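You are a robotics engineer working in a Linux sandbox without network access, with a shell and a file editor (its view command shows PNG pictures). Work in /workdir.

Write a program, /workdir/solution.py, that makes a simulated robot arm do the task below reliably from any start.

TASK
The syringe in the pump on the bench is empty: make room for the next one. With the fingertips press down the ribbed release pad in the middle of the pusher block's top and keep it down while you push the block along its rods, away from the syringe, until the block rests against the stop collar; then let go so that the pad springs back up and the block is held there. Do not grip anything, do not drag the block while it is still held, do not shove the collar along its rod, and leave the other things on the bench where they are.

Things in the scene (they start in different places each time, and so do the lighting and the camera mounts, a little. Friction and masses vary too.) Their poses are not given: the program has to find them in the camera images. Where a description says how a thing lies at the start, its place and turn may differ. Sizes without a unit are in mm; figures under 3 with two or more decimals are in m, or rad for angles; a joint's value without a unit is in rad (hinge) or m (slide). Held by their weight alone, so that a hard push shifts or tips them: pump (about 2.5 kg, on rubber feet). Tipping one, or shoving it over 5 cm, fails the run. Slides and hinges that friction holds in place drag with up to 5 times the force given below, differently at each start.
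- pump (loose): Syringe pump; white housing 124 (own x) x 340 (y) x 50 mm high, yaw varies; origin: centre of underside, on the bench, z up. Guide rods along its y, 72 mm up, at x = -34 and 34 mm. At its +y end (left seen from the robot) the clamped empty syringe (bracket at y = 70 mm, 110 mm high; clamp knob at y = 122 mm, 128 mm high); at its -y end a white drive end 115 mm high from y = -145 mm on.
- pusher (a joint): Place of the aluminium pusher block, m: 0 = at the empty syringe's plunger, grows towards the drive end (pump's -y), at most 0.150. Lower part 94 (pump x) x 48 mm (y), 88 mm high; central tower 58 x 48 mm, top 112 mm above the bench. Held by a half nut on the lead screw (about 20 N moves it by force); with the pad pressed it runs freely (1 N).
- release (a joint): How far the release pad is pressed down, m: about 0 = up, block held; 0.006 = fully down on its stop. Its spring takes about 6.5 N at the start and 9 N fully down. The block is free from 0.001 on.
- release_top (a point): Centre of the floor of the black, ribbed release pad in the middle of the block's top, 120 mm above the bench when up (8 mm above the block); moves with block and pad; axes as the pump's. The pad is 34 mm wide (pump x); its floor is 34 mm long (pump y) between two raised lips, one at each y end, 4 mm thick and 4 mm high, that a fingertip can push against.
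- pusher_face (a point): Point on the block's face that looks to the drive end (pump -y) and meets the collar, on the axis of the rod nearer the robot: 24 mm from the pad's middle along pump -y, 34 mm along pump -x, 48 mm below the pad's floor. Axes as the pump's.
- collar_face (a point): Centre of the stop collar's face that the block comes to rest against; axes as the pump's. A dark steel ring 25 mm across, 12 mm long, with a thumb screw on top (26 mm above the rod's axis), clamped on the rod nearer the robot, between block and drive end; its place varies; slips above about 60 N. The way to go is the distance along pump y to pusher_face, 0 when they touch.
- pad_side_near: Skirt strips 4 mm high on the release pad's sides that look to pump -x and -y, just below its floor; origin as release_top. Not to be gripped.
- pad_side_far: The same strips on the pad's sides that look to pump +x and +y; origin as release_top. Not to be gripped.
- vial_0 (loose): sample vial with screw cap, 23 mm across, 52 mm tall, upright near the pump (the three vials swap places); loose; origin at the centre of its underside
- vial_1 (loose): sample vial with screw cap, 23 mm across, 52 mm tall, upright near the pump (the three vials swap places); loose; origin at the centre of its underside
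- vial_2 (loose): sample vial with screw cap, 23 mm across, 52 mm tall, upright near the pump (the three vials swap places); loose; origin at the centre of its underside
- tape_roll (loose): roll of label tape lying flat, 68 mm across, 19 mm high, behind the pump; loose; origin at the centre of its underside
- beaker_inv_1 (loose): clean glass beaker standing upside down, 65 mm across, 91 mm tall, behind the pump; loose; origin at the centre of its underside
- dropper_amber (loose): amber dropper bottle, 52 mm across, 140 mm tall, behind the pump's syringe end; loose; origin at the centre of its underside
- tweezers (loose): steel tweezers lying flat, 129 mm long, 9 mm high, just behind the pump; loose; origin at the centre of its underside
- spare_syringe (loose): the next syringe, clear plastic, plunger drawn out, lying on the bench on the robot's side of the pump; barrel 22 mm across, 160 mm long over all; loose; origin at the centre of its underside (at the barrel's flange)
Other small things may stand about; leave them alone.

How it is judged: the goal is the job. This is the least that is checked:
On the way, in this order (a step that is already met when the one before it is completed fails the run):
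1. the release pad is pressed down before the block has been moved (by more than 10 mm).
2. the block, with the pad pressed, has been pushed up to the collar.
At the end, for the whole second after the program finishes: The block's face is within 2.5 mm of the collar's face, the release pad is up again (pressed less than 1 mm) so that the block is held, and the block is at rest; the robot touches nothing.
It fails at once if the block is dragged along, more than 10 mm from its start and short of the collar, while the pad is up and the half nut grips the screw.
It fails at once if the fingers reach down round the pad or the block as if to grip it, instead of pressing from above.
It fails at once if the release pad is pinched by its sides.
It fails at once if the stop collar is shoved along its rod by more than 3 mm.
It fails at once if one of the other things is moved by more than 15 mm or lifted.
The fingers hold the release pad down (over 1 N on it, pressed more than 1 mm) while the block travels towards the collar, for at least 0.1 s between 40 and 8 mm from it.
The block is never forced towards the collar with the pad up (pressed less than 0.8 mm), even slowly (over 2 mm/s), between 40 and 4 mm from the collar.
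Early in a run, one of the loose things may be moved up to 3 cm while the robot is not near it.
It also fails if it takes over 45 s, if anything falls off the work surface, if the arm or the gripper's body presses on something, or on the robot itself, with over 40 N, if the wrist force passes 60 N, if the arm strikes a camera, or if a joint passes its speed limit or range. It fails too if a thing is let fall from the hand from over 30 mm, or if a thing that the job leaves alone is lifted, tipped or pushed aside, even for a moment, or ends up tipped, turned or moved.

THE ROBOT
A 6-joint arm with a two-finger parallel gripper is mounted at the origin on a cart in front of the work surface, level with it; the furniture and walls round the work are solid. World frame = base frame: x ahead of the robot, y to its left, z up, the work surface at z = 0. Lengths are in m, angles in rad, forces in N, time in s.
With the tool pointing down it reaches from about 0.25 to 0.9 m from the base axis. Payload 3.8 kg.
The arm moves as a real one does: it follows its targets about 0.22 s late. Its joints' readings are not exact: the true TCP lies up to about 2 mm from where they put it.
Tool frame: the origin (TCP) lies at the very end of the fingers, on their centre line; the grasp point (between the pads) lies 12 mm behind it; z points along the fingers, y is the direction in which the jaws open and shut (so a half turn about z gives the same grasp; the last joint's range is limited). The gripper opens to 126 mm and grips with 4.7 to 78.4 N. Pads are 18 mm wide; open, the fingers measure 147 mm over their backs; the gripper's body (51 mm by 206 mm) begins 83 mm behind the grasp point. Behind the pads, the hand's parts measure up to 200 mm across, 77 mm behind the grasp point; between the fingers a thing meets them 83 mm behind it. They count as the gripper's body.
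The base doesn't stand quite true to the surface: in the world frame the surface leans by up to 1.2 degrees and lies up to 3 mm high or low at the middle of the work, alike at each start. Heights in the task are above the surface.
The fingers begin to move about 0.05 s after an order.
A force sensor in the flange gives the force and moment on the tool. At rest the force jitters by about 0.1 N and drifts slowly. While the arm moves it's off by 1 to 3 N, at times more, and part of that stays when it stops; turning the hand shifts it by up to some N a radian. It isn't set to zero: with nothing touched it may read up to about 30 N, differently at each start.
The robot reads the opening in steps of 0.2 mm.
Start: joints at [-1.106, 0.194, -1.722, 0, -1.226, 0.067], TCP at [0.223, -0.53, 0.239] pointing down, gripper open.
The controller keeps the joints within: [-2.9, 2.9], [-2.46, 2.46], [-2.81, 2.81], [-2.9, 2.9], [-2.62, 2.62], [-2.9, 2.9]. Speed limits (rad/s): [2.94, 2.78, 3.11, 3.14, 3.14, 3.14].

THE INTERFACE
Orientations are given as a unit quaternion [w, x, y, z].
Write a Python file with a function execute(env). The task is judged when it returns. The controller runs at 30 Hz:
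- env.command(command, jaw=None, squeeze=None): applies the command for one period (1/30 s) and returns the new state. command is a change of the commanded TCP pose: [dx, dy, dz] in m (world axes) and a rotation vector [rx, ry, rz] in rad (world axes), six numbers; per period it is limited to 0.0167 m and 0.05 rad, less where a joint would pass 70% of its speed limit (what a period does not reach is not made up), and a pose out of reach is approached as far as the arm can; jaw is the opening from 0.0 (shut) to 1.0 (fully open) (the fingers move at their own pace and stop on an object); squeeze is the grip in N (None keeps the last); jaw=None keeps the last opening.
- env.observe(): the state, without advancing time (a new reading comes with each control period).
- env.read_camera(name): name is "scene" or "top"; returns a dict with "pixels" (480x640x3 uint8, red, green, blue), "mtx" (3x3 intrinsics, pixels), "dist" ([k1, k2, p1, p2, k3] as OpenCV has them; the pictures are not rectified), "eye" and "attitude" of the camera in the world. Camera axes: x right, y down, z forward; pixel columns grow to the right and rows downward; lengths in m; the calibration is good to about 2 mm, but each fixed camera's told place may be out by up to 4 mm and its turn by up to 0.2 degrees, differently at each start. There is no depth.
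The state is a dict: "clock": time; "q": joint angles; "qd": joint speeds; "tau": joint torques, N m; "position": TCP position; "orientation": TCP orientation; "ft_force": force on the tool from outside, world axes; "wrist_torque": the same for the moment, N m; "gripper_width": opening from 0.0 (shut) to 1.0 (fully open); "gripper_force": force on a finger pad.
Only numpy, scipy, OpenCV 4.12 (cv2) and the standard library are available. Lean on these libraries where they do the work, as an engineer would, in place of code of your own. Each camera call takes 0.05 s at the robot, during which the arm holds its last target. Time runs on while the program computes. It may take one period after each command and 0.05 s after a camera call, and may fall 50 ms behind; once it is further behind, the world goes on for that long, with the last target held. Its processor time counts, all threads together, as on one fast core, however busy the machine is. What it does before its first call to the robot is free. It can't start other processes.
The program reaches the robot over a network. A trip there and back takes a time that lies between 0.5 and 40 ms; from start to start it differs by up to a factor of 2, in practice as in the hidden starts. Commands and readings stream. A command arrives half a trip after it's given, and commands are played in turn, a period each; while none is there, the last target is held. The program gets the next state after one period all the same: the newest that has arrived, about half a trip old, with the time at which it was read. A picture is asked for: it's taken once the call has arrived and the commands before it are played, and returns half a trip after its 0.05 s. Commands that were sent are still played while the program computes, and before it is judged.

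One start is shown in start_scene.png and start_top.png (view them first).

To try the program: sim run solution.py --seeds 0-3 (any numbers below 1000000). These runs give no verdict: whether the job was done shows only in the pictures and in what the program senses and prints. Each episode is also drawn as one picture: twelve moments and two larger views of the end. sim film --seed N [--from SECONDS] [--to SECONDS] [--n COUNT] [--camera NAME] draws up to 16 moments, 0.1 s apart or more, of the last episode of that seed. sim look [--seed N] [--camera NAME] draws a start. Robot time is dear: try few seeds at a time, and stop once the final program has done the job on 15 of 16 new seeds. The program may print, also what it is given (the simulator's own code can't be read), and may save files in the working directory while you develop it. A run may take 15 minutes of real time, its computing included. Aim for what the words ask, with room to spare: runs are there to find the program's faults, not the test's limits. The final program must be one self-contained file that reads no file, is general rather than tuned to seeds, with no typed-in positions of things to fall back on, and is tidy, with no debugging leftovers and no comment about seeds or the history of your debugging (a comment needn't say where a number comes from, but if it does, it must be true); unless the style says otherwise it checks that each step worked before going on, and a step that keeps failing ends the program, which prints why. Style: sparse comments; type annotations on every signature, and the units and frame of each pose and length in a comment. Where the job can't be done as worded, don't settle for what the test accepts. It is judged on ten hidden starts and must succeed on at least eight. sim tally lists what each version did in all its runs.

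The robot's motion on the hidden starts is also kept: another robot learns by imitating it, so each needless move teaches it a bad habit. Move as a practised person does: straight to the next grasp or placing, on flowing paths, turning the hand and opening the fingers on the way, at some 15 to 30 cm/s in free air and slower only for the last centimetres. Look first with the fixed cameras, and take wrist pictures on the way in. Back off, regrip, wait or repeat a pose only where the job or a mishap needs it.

View /workdir/start_scene.png

View /workdir/start_top.png

```bash
cd /workdir; ls -la; sim --help; nproc; python3 -c "import cv2,scipy,numpy;print(cv2.__version__,scipy.__version__,numpy.__version__)"
```

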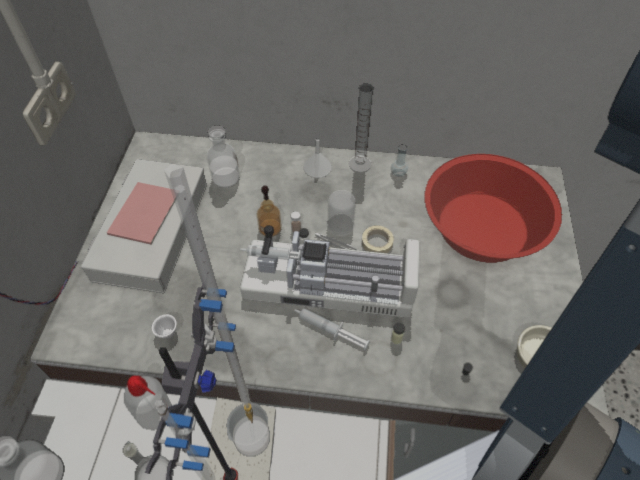

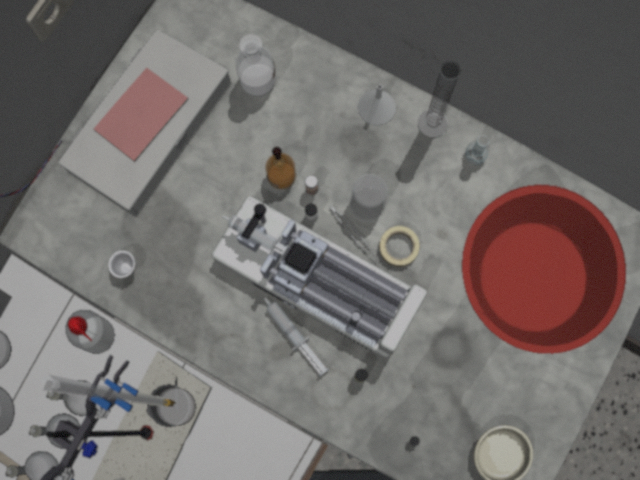

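```text
total 876
drwxr-xr-x  3 agent agent   4096 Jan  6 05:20 .
drwxr-xr-x 23 root  root    4096 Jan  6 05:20 ..
drwxr-xr-x  2 agent agent   4096 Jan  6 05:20 pics
-rw-r--r--  1 agent agent 429584 Jan  1  1970 start_scene.png
-rw-r--r--  1 agent agent 453220 Jan  1  1970 start_top.png
usage: sim [-h] {run,look,film,tally} ...

positional arguments:
  {run,look,film,tally}

options:
  -h, --help            show this help message and exit
4
4.12.0 1.16.1 2.3.5
```

```bash
cd /workdir; for c in run look film tally; do sim $c --help; done; ls pics; python3 -c "
import cv2
for n,(x,y) in (('scene',(230,200)),('top',(210,190))):
    im=cv2.imread(f'start_{n}.png'); c=im[y:y+180,x:x+230]; cv2.imwrite(f'/tmp/{n}.png',cv2.resize(c,None,fx=5,fy=5,interpolation=cv2.INTER_CUBIC))
"
```

View /tmp/scene.png

View /tmp/top.png

```text
usage: sim run [-h] [--seeds SEEDS] [--film] program

positional arguments:
  program

options:
  -h, --help     show this help message and exit
  --seeds SEEDS
  --film
usage: sim look [-h] [--seed SEED] [--camera CAMERA]

options:
  -h, --help       show this help message and exit
  --seed SEED
  --camera CAMERA
usage: sim film [-h] [--seed SEED] [--from START] [--to STOP] [--n N]
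                [--camera CAMERA]

options:
  -h, --help       show this help message and exit
  --seed SEED
  --from START
  --to STOP
  --n N
  --camera CAMERA
usage: sim tally [-h] [program]

positional arguments:
  program

options:
  -h, --help  show this help message and exit
```

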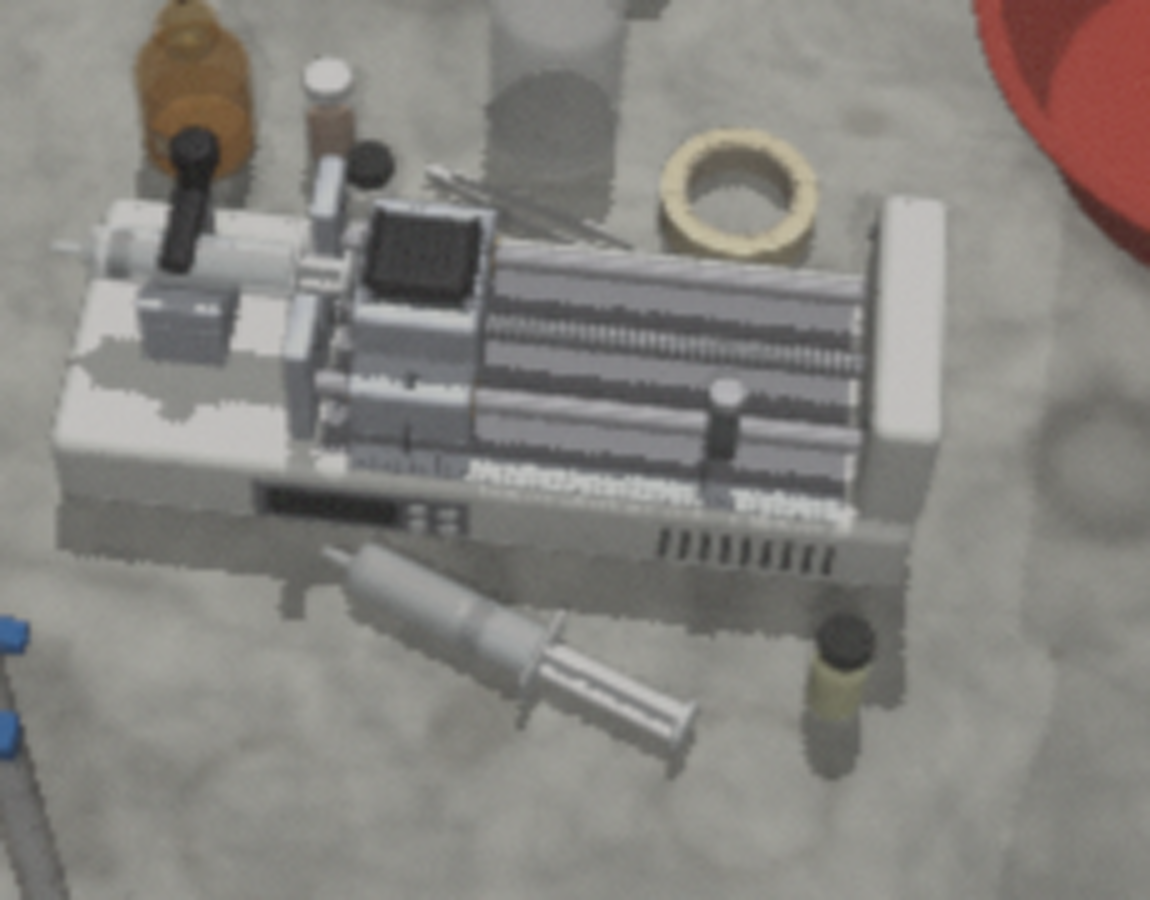

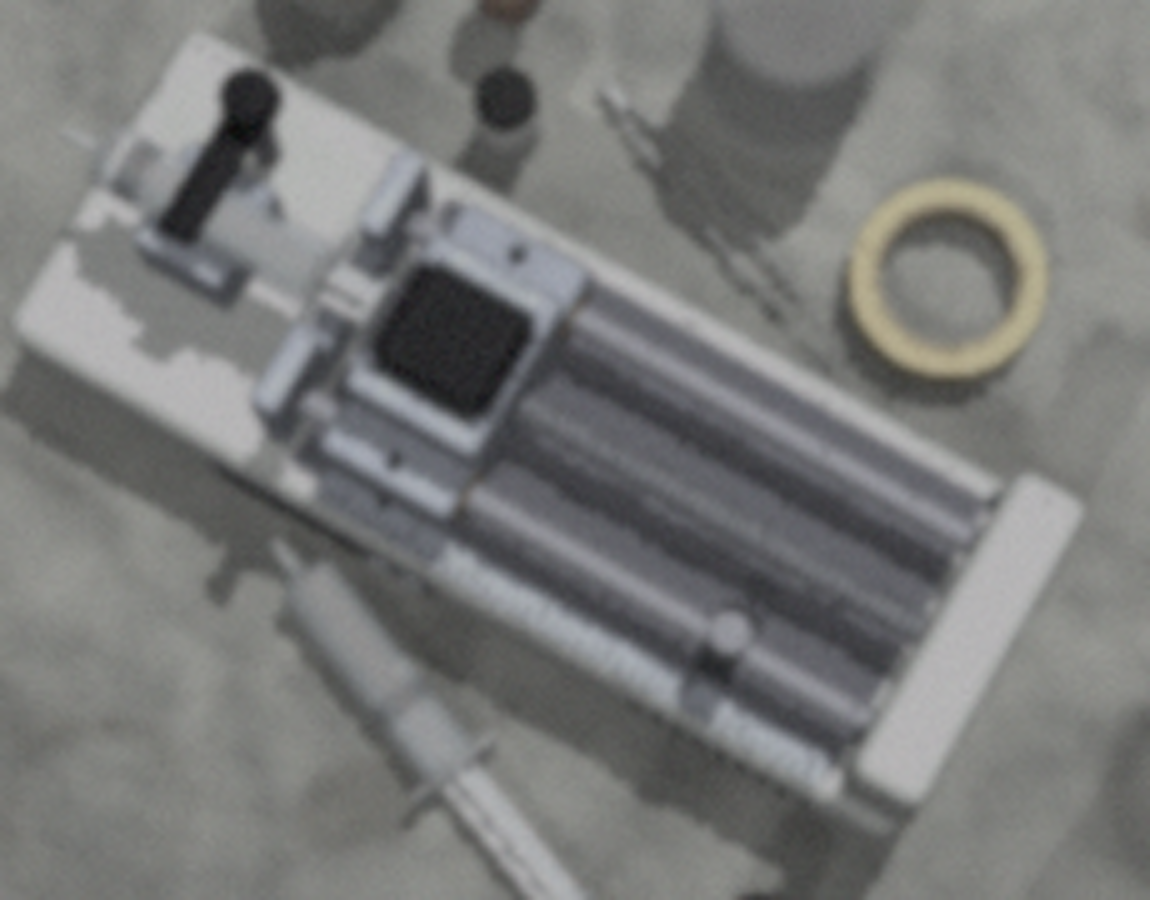

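```bash
cd /workdir; mkdir -p data; cat > probe.py <<'E'
import numpy as np, pickle, time, os
def execute(env):
    s=env.observe()
    d={'s':s}
    for n in ('top','scene'):
        d[n]=env.read_camera(n)
    d['top2']=env.read_camera('top')
    k=len([f for f in os.listdir('data') if f.startswith('c')])
    pickle.dump(d,open(f'data/c{k}_{int(abs(d["top"]["eye"][0])*1e6)}.pkl','wb'))
    print(s)
    for n in ('top','scene'): print({a:b for a,b in d[n].items() if a!='pixels'})
E
sim run probe.py --seeds 0-3; ls data pics; sim look --seed 5 --camera top
```

```text
seed 0: ran (1.57 s)
  peaks (forces smoothed over 0.04 s; joint_speed as a share of its limit): {'wrist_N': 0.02, 'joint_speed': 0.0}
  printed:
    {'clock': 0.0, 'q': array([-1.10580243e+00,  1.94224668e-01, -1.72381624e+00,  7.59173951e-05,
           -1.22569516e+00,  6.71945480e-02]), 'qd': array([ 0.00190503, -0.00095008, -0.00357756, -0.00155195, -0.00280061,
            0.00034791]), 'tau': array([ 1.81239059e-02, -3.47302284e+01,  2.32890069e+01, -8.97446572e-01,
           -3.98282533e-02,  9.03722740e-03]), 'position': array([ 0.22240702, -0.52939064,  0.23740753]), 'orientation': array([-5.62862123e-04,  8.32876079e-01, -5.53458478e-01, -9.12698207e-04]), 'ft_force': array([  3.46912458,   6.33310143, -10.58660296]), 'wrist_torque': array([ 0.20522966, -0.01620704,  0.05848562]), 'gripper_force': 0.0, 'gripper_width': 0.9999048826886492}
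    {'mtx': array([[823.75849934,   0.        , 330.0233698 ],
           [  0.        , 823.75849934, 250.20481606],
           [  0.        ,   0.        ,   1.        ]]), 'dist': array([-0.32247439,  0.        ,  0.        ,  0.        ,  0.        ]), 'eye': array([0.29964011, 0.11332437, 1.37923271]), 'attitude': array([ 0.07501627, -0.70209822,  0.70305384, -0.08453367])}
    {'mtx': array([[551.51327962,   0.        , 318.73805202],
           [  0.        , 551.51327962, 229.5814036 ],
           [  0.        ,   0.        ,   1.        ]]), 'dist': array([0.01334048, 0.        , 0.        , 0.        , 0.        ]), 'eye': array([-0.00816283,  0.34959128,  0.95594952]), 'attitude': array([ 0.16790637, -0.49251101,  0.81171824, -0.26524302])}
seed 1: ran (1.54 s)
  peaks (forces smoothed over 0.04 s; joint_speed as a share of its limit): {'wrist_N': 0.02, 'joint_speed': 0.0}
  printed:
    {'clock': 0.0, 'q': array([-1.10579991e+00,  1.94226976e-01, -1.72381976e+00,  7.34109968e-05,
           -1.22569445e+00,  6.72012083e-02]), 'qd': array([-0.00045886,  0.0007163 , -0.00307338, -0.00027152,  0.00377737,
            0.00333061]), 'tau': array([ 2.30206165e-02, -3.47598388e+01,  2.33001829e+01, -8.94093162e-01,
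           -1.48757061e-02,  2.10328291e-02]), 'position': array([ 0.22240685, -0.52938892,  0.23740464]), 'orientation': array([-5.63101908e-04,  8.32875166e-01, -5.53459847e-01, -9.15503099e-04]), 'ft_force': array([ 0.85067422, -6.27606426, -2.73633462]), 'wrist_torque': array([0.02228818, 0.00607453, 0.00700308]), 'gripper_force': 0.0, 'gripper_width': 0.9999048826886492}
    {'mtx': array([[823.75849934,   0.        , 330.0233698 ],
           [  0.        , 823.75849934, 250.20481606],
           [  0.        ,   0.        ,   1.        ]]), 'dist': array([-0.32247439,  0.        ,  0.        ,  0.        ,  0.        ]), 'eye': array([0.3019177 , 0.10184497, 1.37649704]), 'attitude': array([ 0.06476513, -0.69730242,  0.70961799, -0.07757009])}
    {'mtx': array([[551.51327962,   0.        , 318.73805202],
           [  0.        , 551.51327962, 229.5814036 ],
           [  0.        ,   0.        ,   1.        ]]), 'dist': array([0.01334048, 0.        , 0.        , 0.        , 0.        ]), 'eye': array([0.00709809, 0.36744663, 0.96047073]), 'attitude': array([ 0.1716051 , -0.51471849,  0.796032  , -0.26823427])}
seed 2: ran (1.53 s)
  peaks (forces smoothed over 0.04 s; joint_speed as a share of its limit): {'wrist_N': 0.02, 'joint_speed': 0.0}
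  printed:
    {'clock': 0.0, 'q': array([-1.10579652e+00,  1.94227062e-01, -1.72381814e+00,  7.56825842e-05,
           -1.22569719e+00,  6.72032284e-02]), 'qd': array([-0.00088515, -0.00141797,  0.00201951,  0.00110412,  0.00212101,
           -0.00216564]), 'tau': array([ 1.82050250e-02, -3.47797432e+01,  2.32881245e+01, -8.97896725e-01,
           -3.77793145e-02, -1.62607336e-02]), 'position': array([ 0.22240924, -0.52938769,  0.23740526]), 'orientation': array([-5.64326329e-04,  8.32875331e-01, -5.53459598e-01, -9.15497994e-04]), 'ft_force': array([-0.26236853, -2.19545387, -9.14861678]), 'wrist_torque': array([ 0.05748147, -0.13539766,  0.0321082 ]), 'gripper_force': 0.0, 'gripper_width': 0.9999048826886492}
    {'mtx': array([[823.75849934,   0.        , 330.0233698 ],
           [  0.        , 823.75849934, 250.20481606],
           [  0.        ,   0.        ,   1.        ]]), 'dist': array([-0.32247439,  0.        ,  0.        ,  0.        ,  0.        ]), 'eye': array([0.28617377, 0.09559647, 1.40305439]), 'attitude': array([ 0.07515488, -0.69443504,  0.71112645, -0.08006808])}
    {'mtx': array([[551.51327962,   0.        , 318.73805202],
           [  0.        , 551.51327962, 229.5814036 ],
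           [  0.        ,   0.        ,   1.        ]]), 'dist': array([0.01334048, 0.        , 0.        , 0.        , 0.        ]), 'eye': array([-0.01229121,  0.34780682,  0.96650659]), 'attitude': array([ 0.16657458, -0.51035546,  0.80004809, -0.26779333])}
seed 3: ran (1.56 s)
  peaks (forces smoothed over 0.04 s; joint_speed as a share of its limit): {'wrist_N': 0.02, 'joint_speed': 0.0}
  printed:
    {'clock': 0.0, 'q': array([-1.10579896e+00,  1.94226609e-01, -1.72382065e+00,  7.53964308e-05,
           -1.22569106e+00,  6.71998815e-02]), 'qd': array([-0.0014481 ,  0.00182167,  0.0002198 ,  0.00178458, -0.0006256 ,
           -0.00136289]), 'tau': array([-6.94285098e-04, -3.48131847e+01,  2.32830374e+01, -8.72563381e-01,
           -2.71237152e-02, -3.23328092e-03]), 'position': array([ 0.22240825, -0.52938904,  0.23740431]), 'orientation': array([-5.63203020e-04,  8.32875610e-01, -5.53459182e-01, -9.13797939e-04]), 'ft_force': array([3.06178031, 0.15142557, 0.60574563]), 'wrist_torque': array([-0.00991812, -0.03890736,  0.03045349]), 'gripper_force': 0.0, 'gripper_width': 0.9999048826886492}
    {'mtx': array([[823.75849934,   0.        , 330.0233698 ],
           [  0.        , 823.75849934, 250.20481606],
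           [  0.        ,   0.        ,   1.        ]]), 'dist': array([-0.32247439,  0.        ,  0.        ,  0.        ,  0.        ]), 'eye': array([0.30170202, 0.09499079, 1.39855324]), 'attitude': array([ 0.07120895, -0.69911579,  0.70738768, -0.07595443])}
    {'mtx': array([[551.51327962,   0.        , 318.73805202],
           [  0.        , 551.51327962, 229.5814036 ],
           [  0.        ,   0.        ,   1.        ]]), 'dist': array([0.01334048, 0.        , 0.        , 0.        , 0.        ]), 'eye': array([-0.00342942,  0.35908049,  0.97057832]), 'attitude': array([ 0.16469292, -0.52728241,  0.78946165, -0.26758139])}
4 run
data:
c0_301702.pkl
c1_301917.pkl
c2_286173.pkl
c3_299640.pkl

pics:
picture: /workdir/pics/look_1.png
```

```bash
cd /workdir; for s in 6 7 8 9 10 11 12 13; do sim look --seed $s --camera top; done; ls pics; python3 -c "
import cv2,glob,pickle,numpy as np
r=[]
for f in sorted(glob.glob('data/c*')):
    d=pickle.load(open(f,'rb')); r.append(np.hstack([d['top']['pixels'],d['scene']['pixels']])[:,:,::-1])
cv2.imwrite('/tmp/a.png',np.vstack(r))
print(cv2.imread('pics/look_1.png').shape)
"
```

View /tmp/a.png

```text
picture: /workdir/pics/look_2.png
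picture: /workdir/pics/look_3.png
picture: /workdir/pics/look_4.png
picture: /workdir/pics/look_5.png
picture: /workdir/pics/look_6.png
picture: /workdir/pics/look_7.png
picture: /workdir/pics/look_8.png
picture: /workdir/pics/look_9.png
look_1.png
look_2.png
look_3.png
look_4.png
look_5.png
look_6.png
look_7.png
look_8.png
look_9.png
(480, 640, 3)
```

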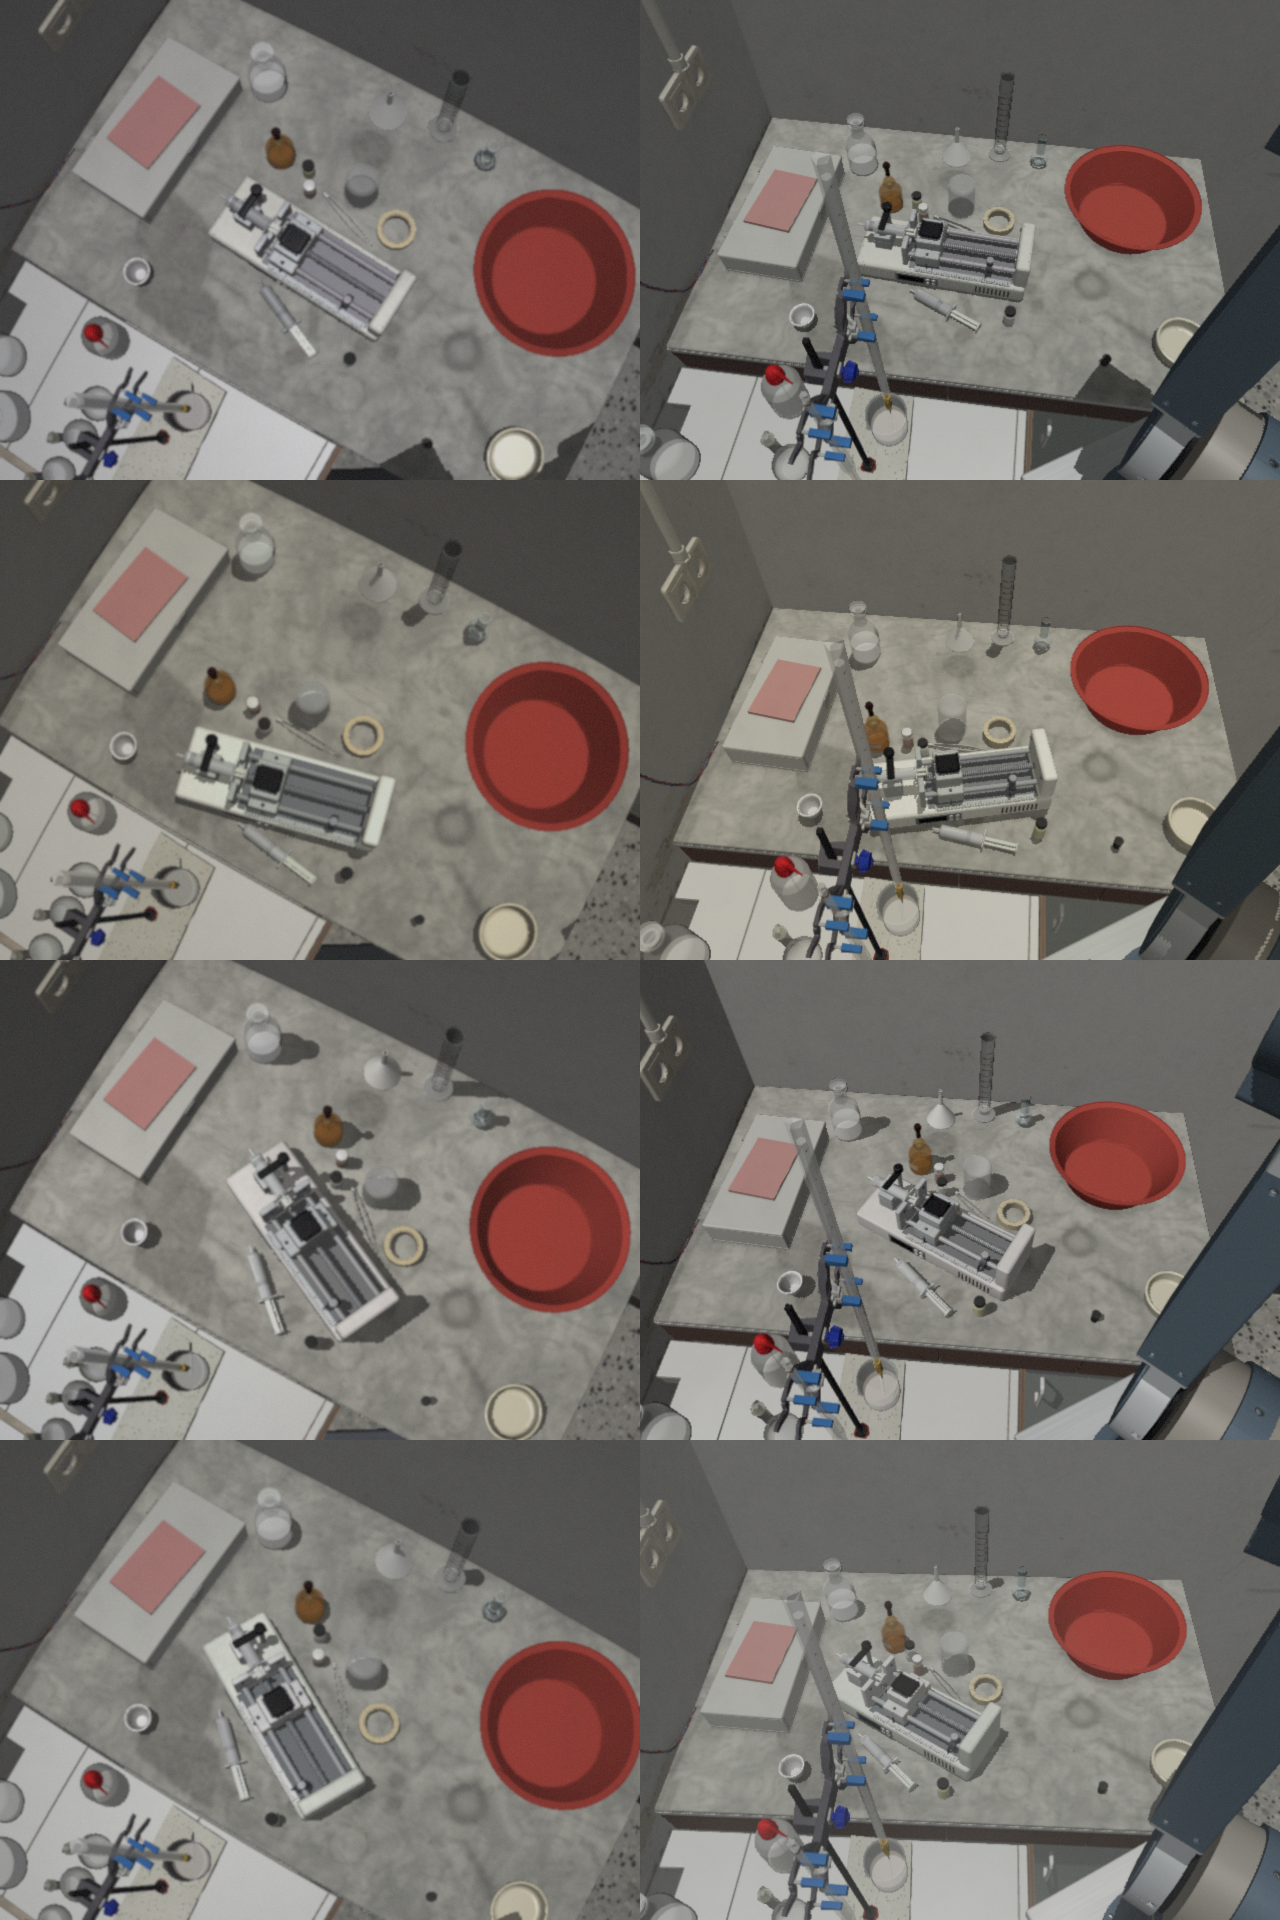

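```bash
cd /workdir; cat > dev.py <<'E'
import cv2,glob,pickle,numpy as np
from scipy.spatial.transform import Rotation as Rot
def load(): return [pickle.load(open(f,'rb')) for f in sorted(glob.glob('data/c*'))]
def R_of(c): return Rot.from_quat(np.roll(c['attitude'],-1)).as_matrix()
def proj(c,P):
    p=(P-c['eye'])@R_of(c); x=p[...,:2]/p[...,2:]; r2=(x**2).sum(-1,keepdims=True)
    x=x*(1+c['dist'][0]*r2); return x*c['mtx'][0,0]+c['mtx'][:2,2]
def back(c,uv,z):
    x=cv2.undistortPoints(np.array(uv,float).reshape(-1,1,2),c['mtx'],c['dist']).reshape(-1,2)
    d=np.c_[x,np.ones(len(x))]@R_of(c).T
    return c['eye']+d*((z-c['eye'][2])/d[:,2:])
def ortho(c,o,yaw,z,xr,yr,res):
    # rows: pump +x up; columns: pump -y right
    xs=np.arange(xr[1],xr[0],-res); ys=np.arange(yr[1],yr[0],-res)
    X,Y=np.meshgrid(xs,ys,indexing='ij'); cs,sn=np.cos(yaw),np.sin(yaw)
    P=np.stack([o[0]+cs*X-sn*Y,o[1]+sn*X+cs*Y,np.full_like(X,z)],-1)
    uv=proj(c,P).astype(np.float32)
    return cv2.remap(c['pixels'],uv[...,0],uv[...,1],cv2.INTER_CUBIC)
E
python3 -c "
from dev import *
D=load(); r=[]
for d in D:
    r.append(np.hstack([ortho(d[n],(0,0),0,.12,(.2,.85),(-.3,.6),.0015) for n in ('top','scene')]))
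cv2.imwrite('/tmp/a.png',np.vstack(r)[:,:,::-1])
ims=[cv2.imread(f'pics/look_{i}.png')[120:420,140:480] for i in range(1,10)]
cv2.imwrite('/tmp/b.png',cv2.resize(np.vstack([np.hstack(ims[i:i+3]) for i in (0,3,6)]),None,fx=1.6,fy=1.6,interpolation=cv2.INTER_CUBIC))
"
```

View /tmp/a.png

View /tmp/b.png

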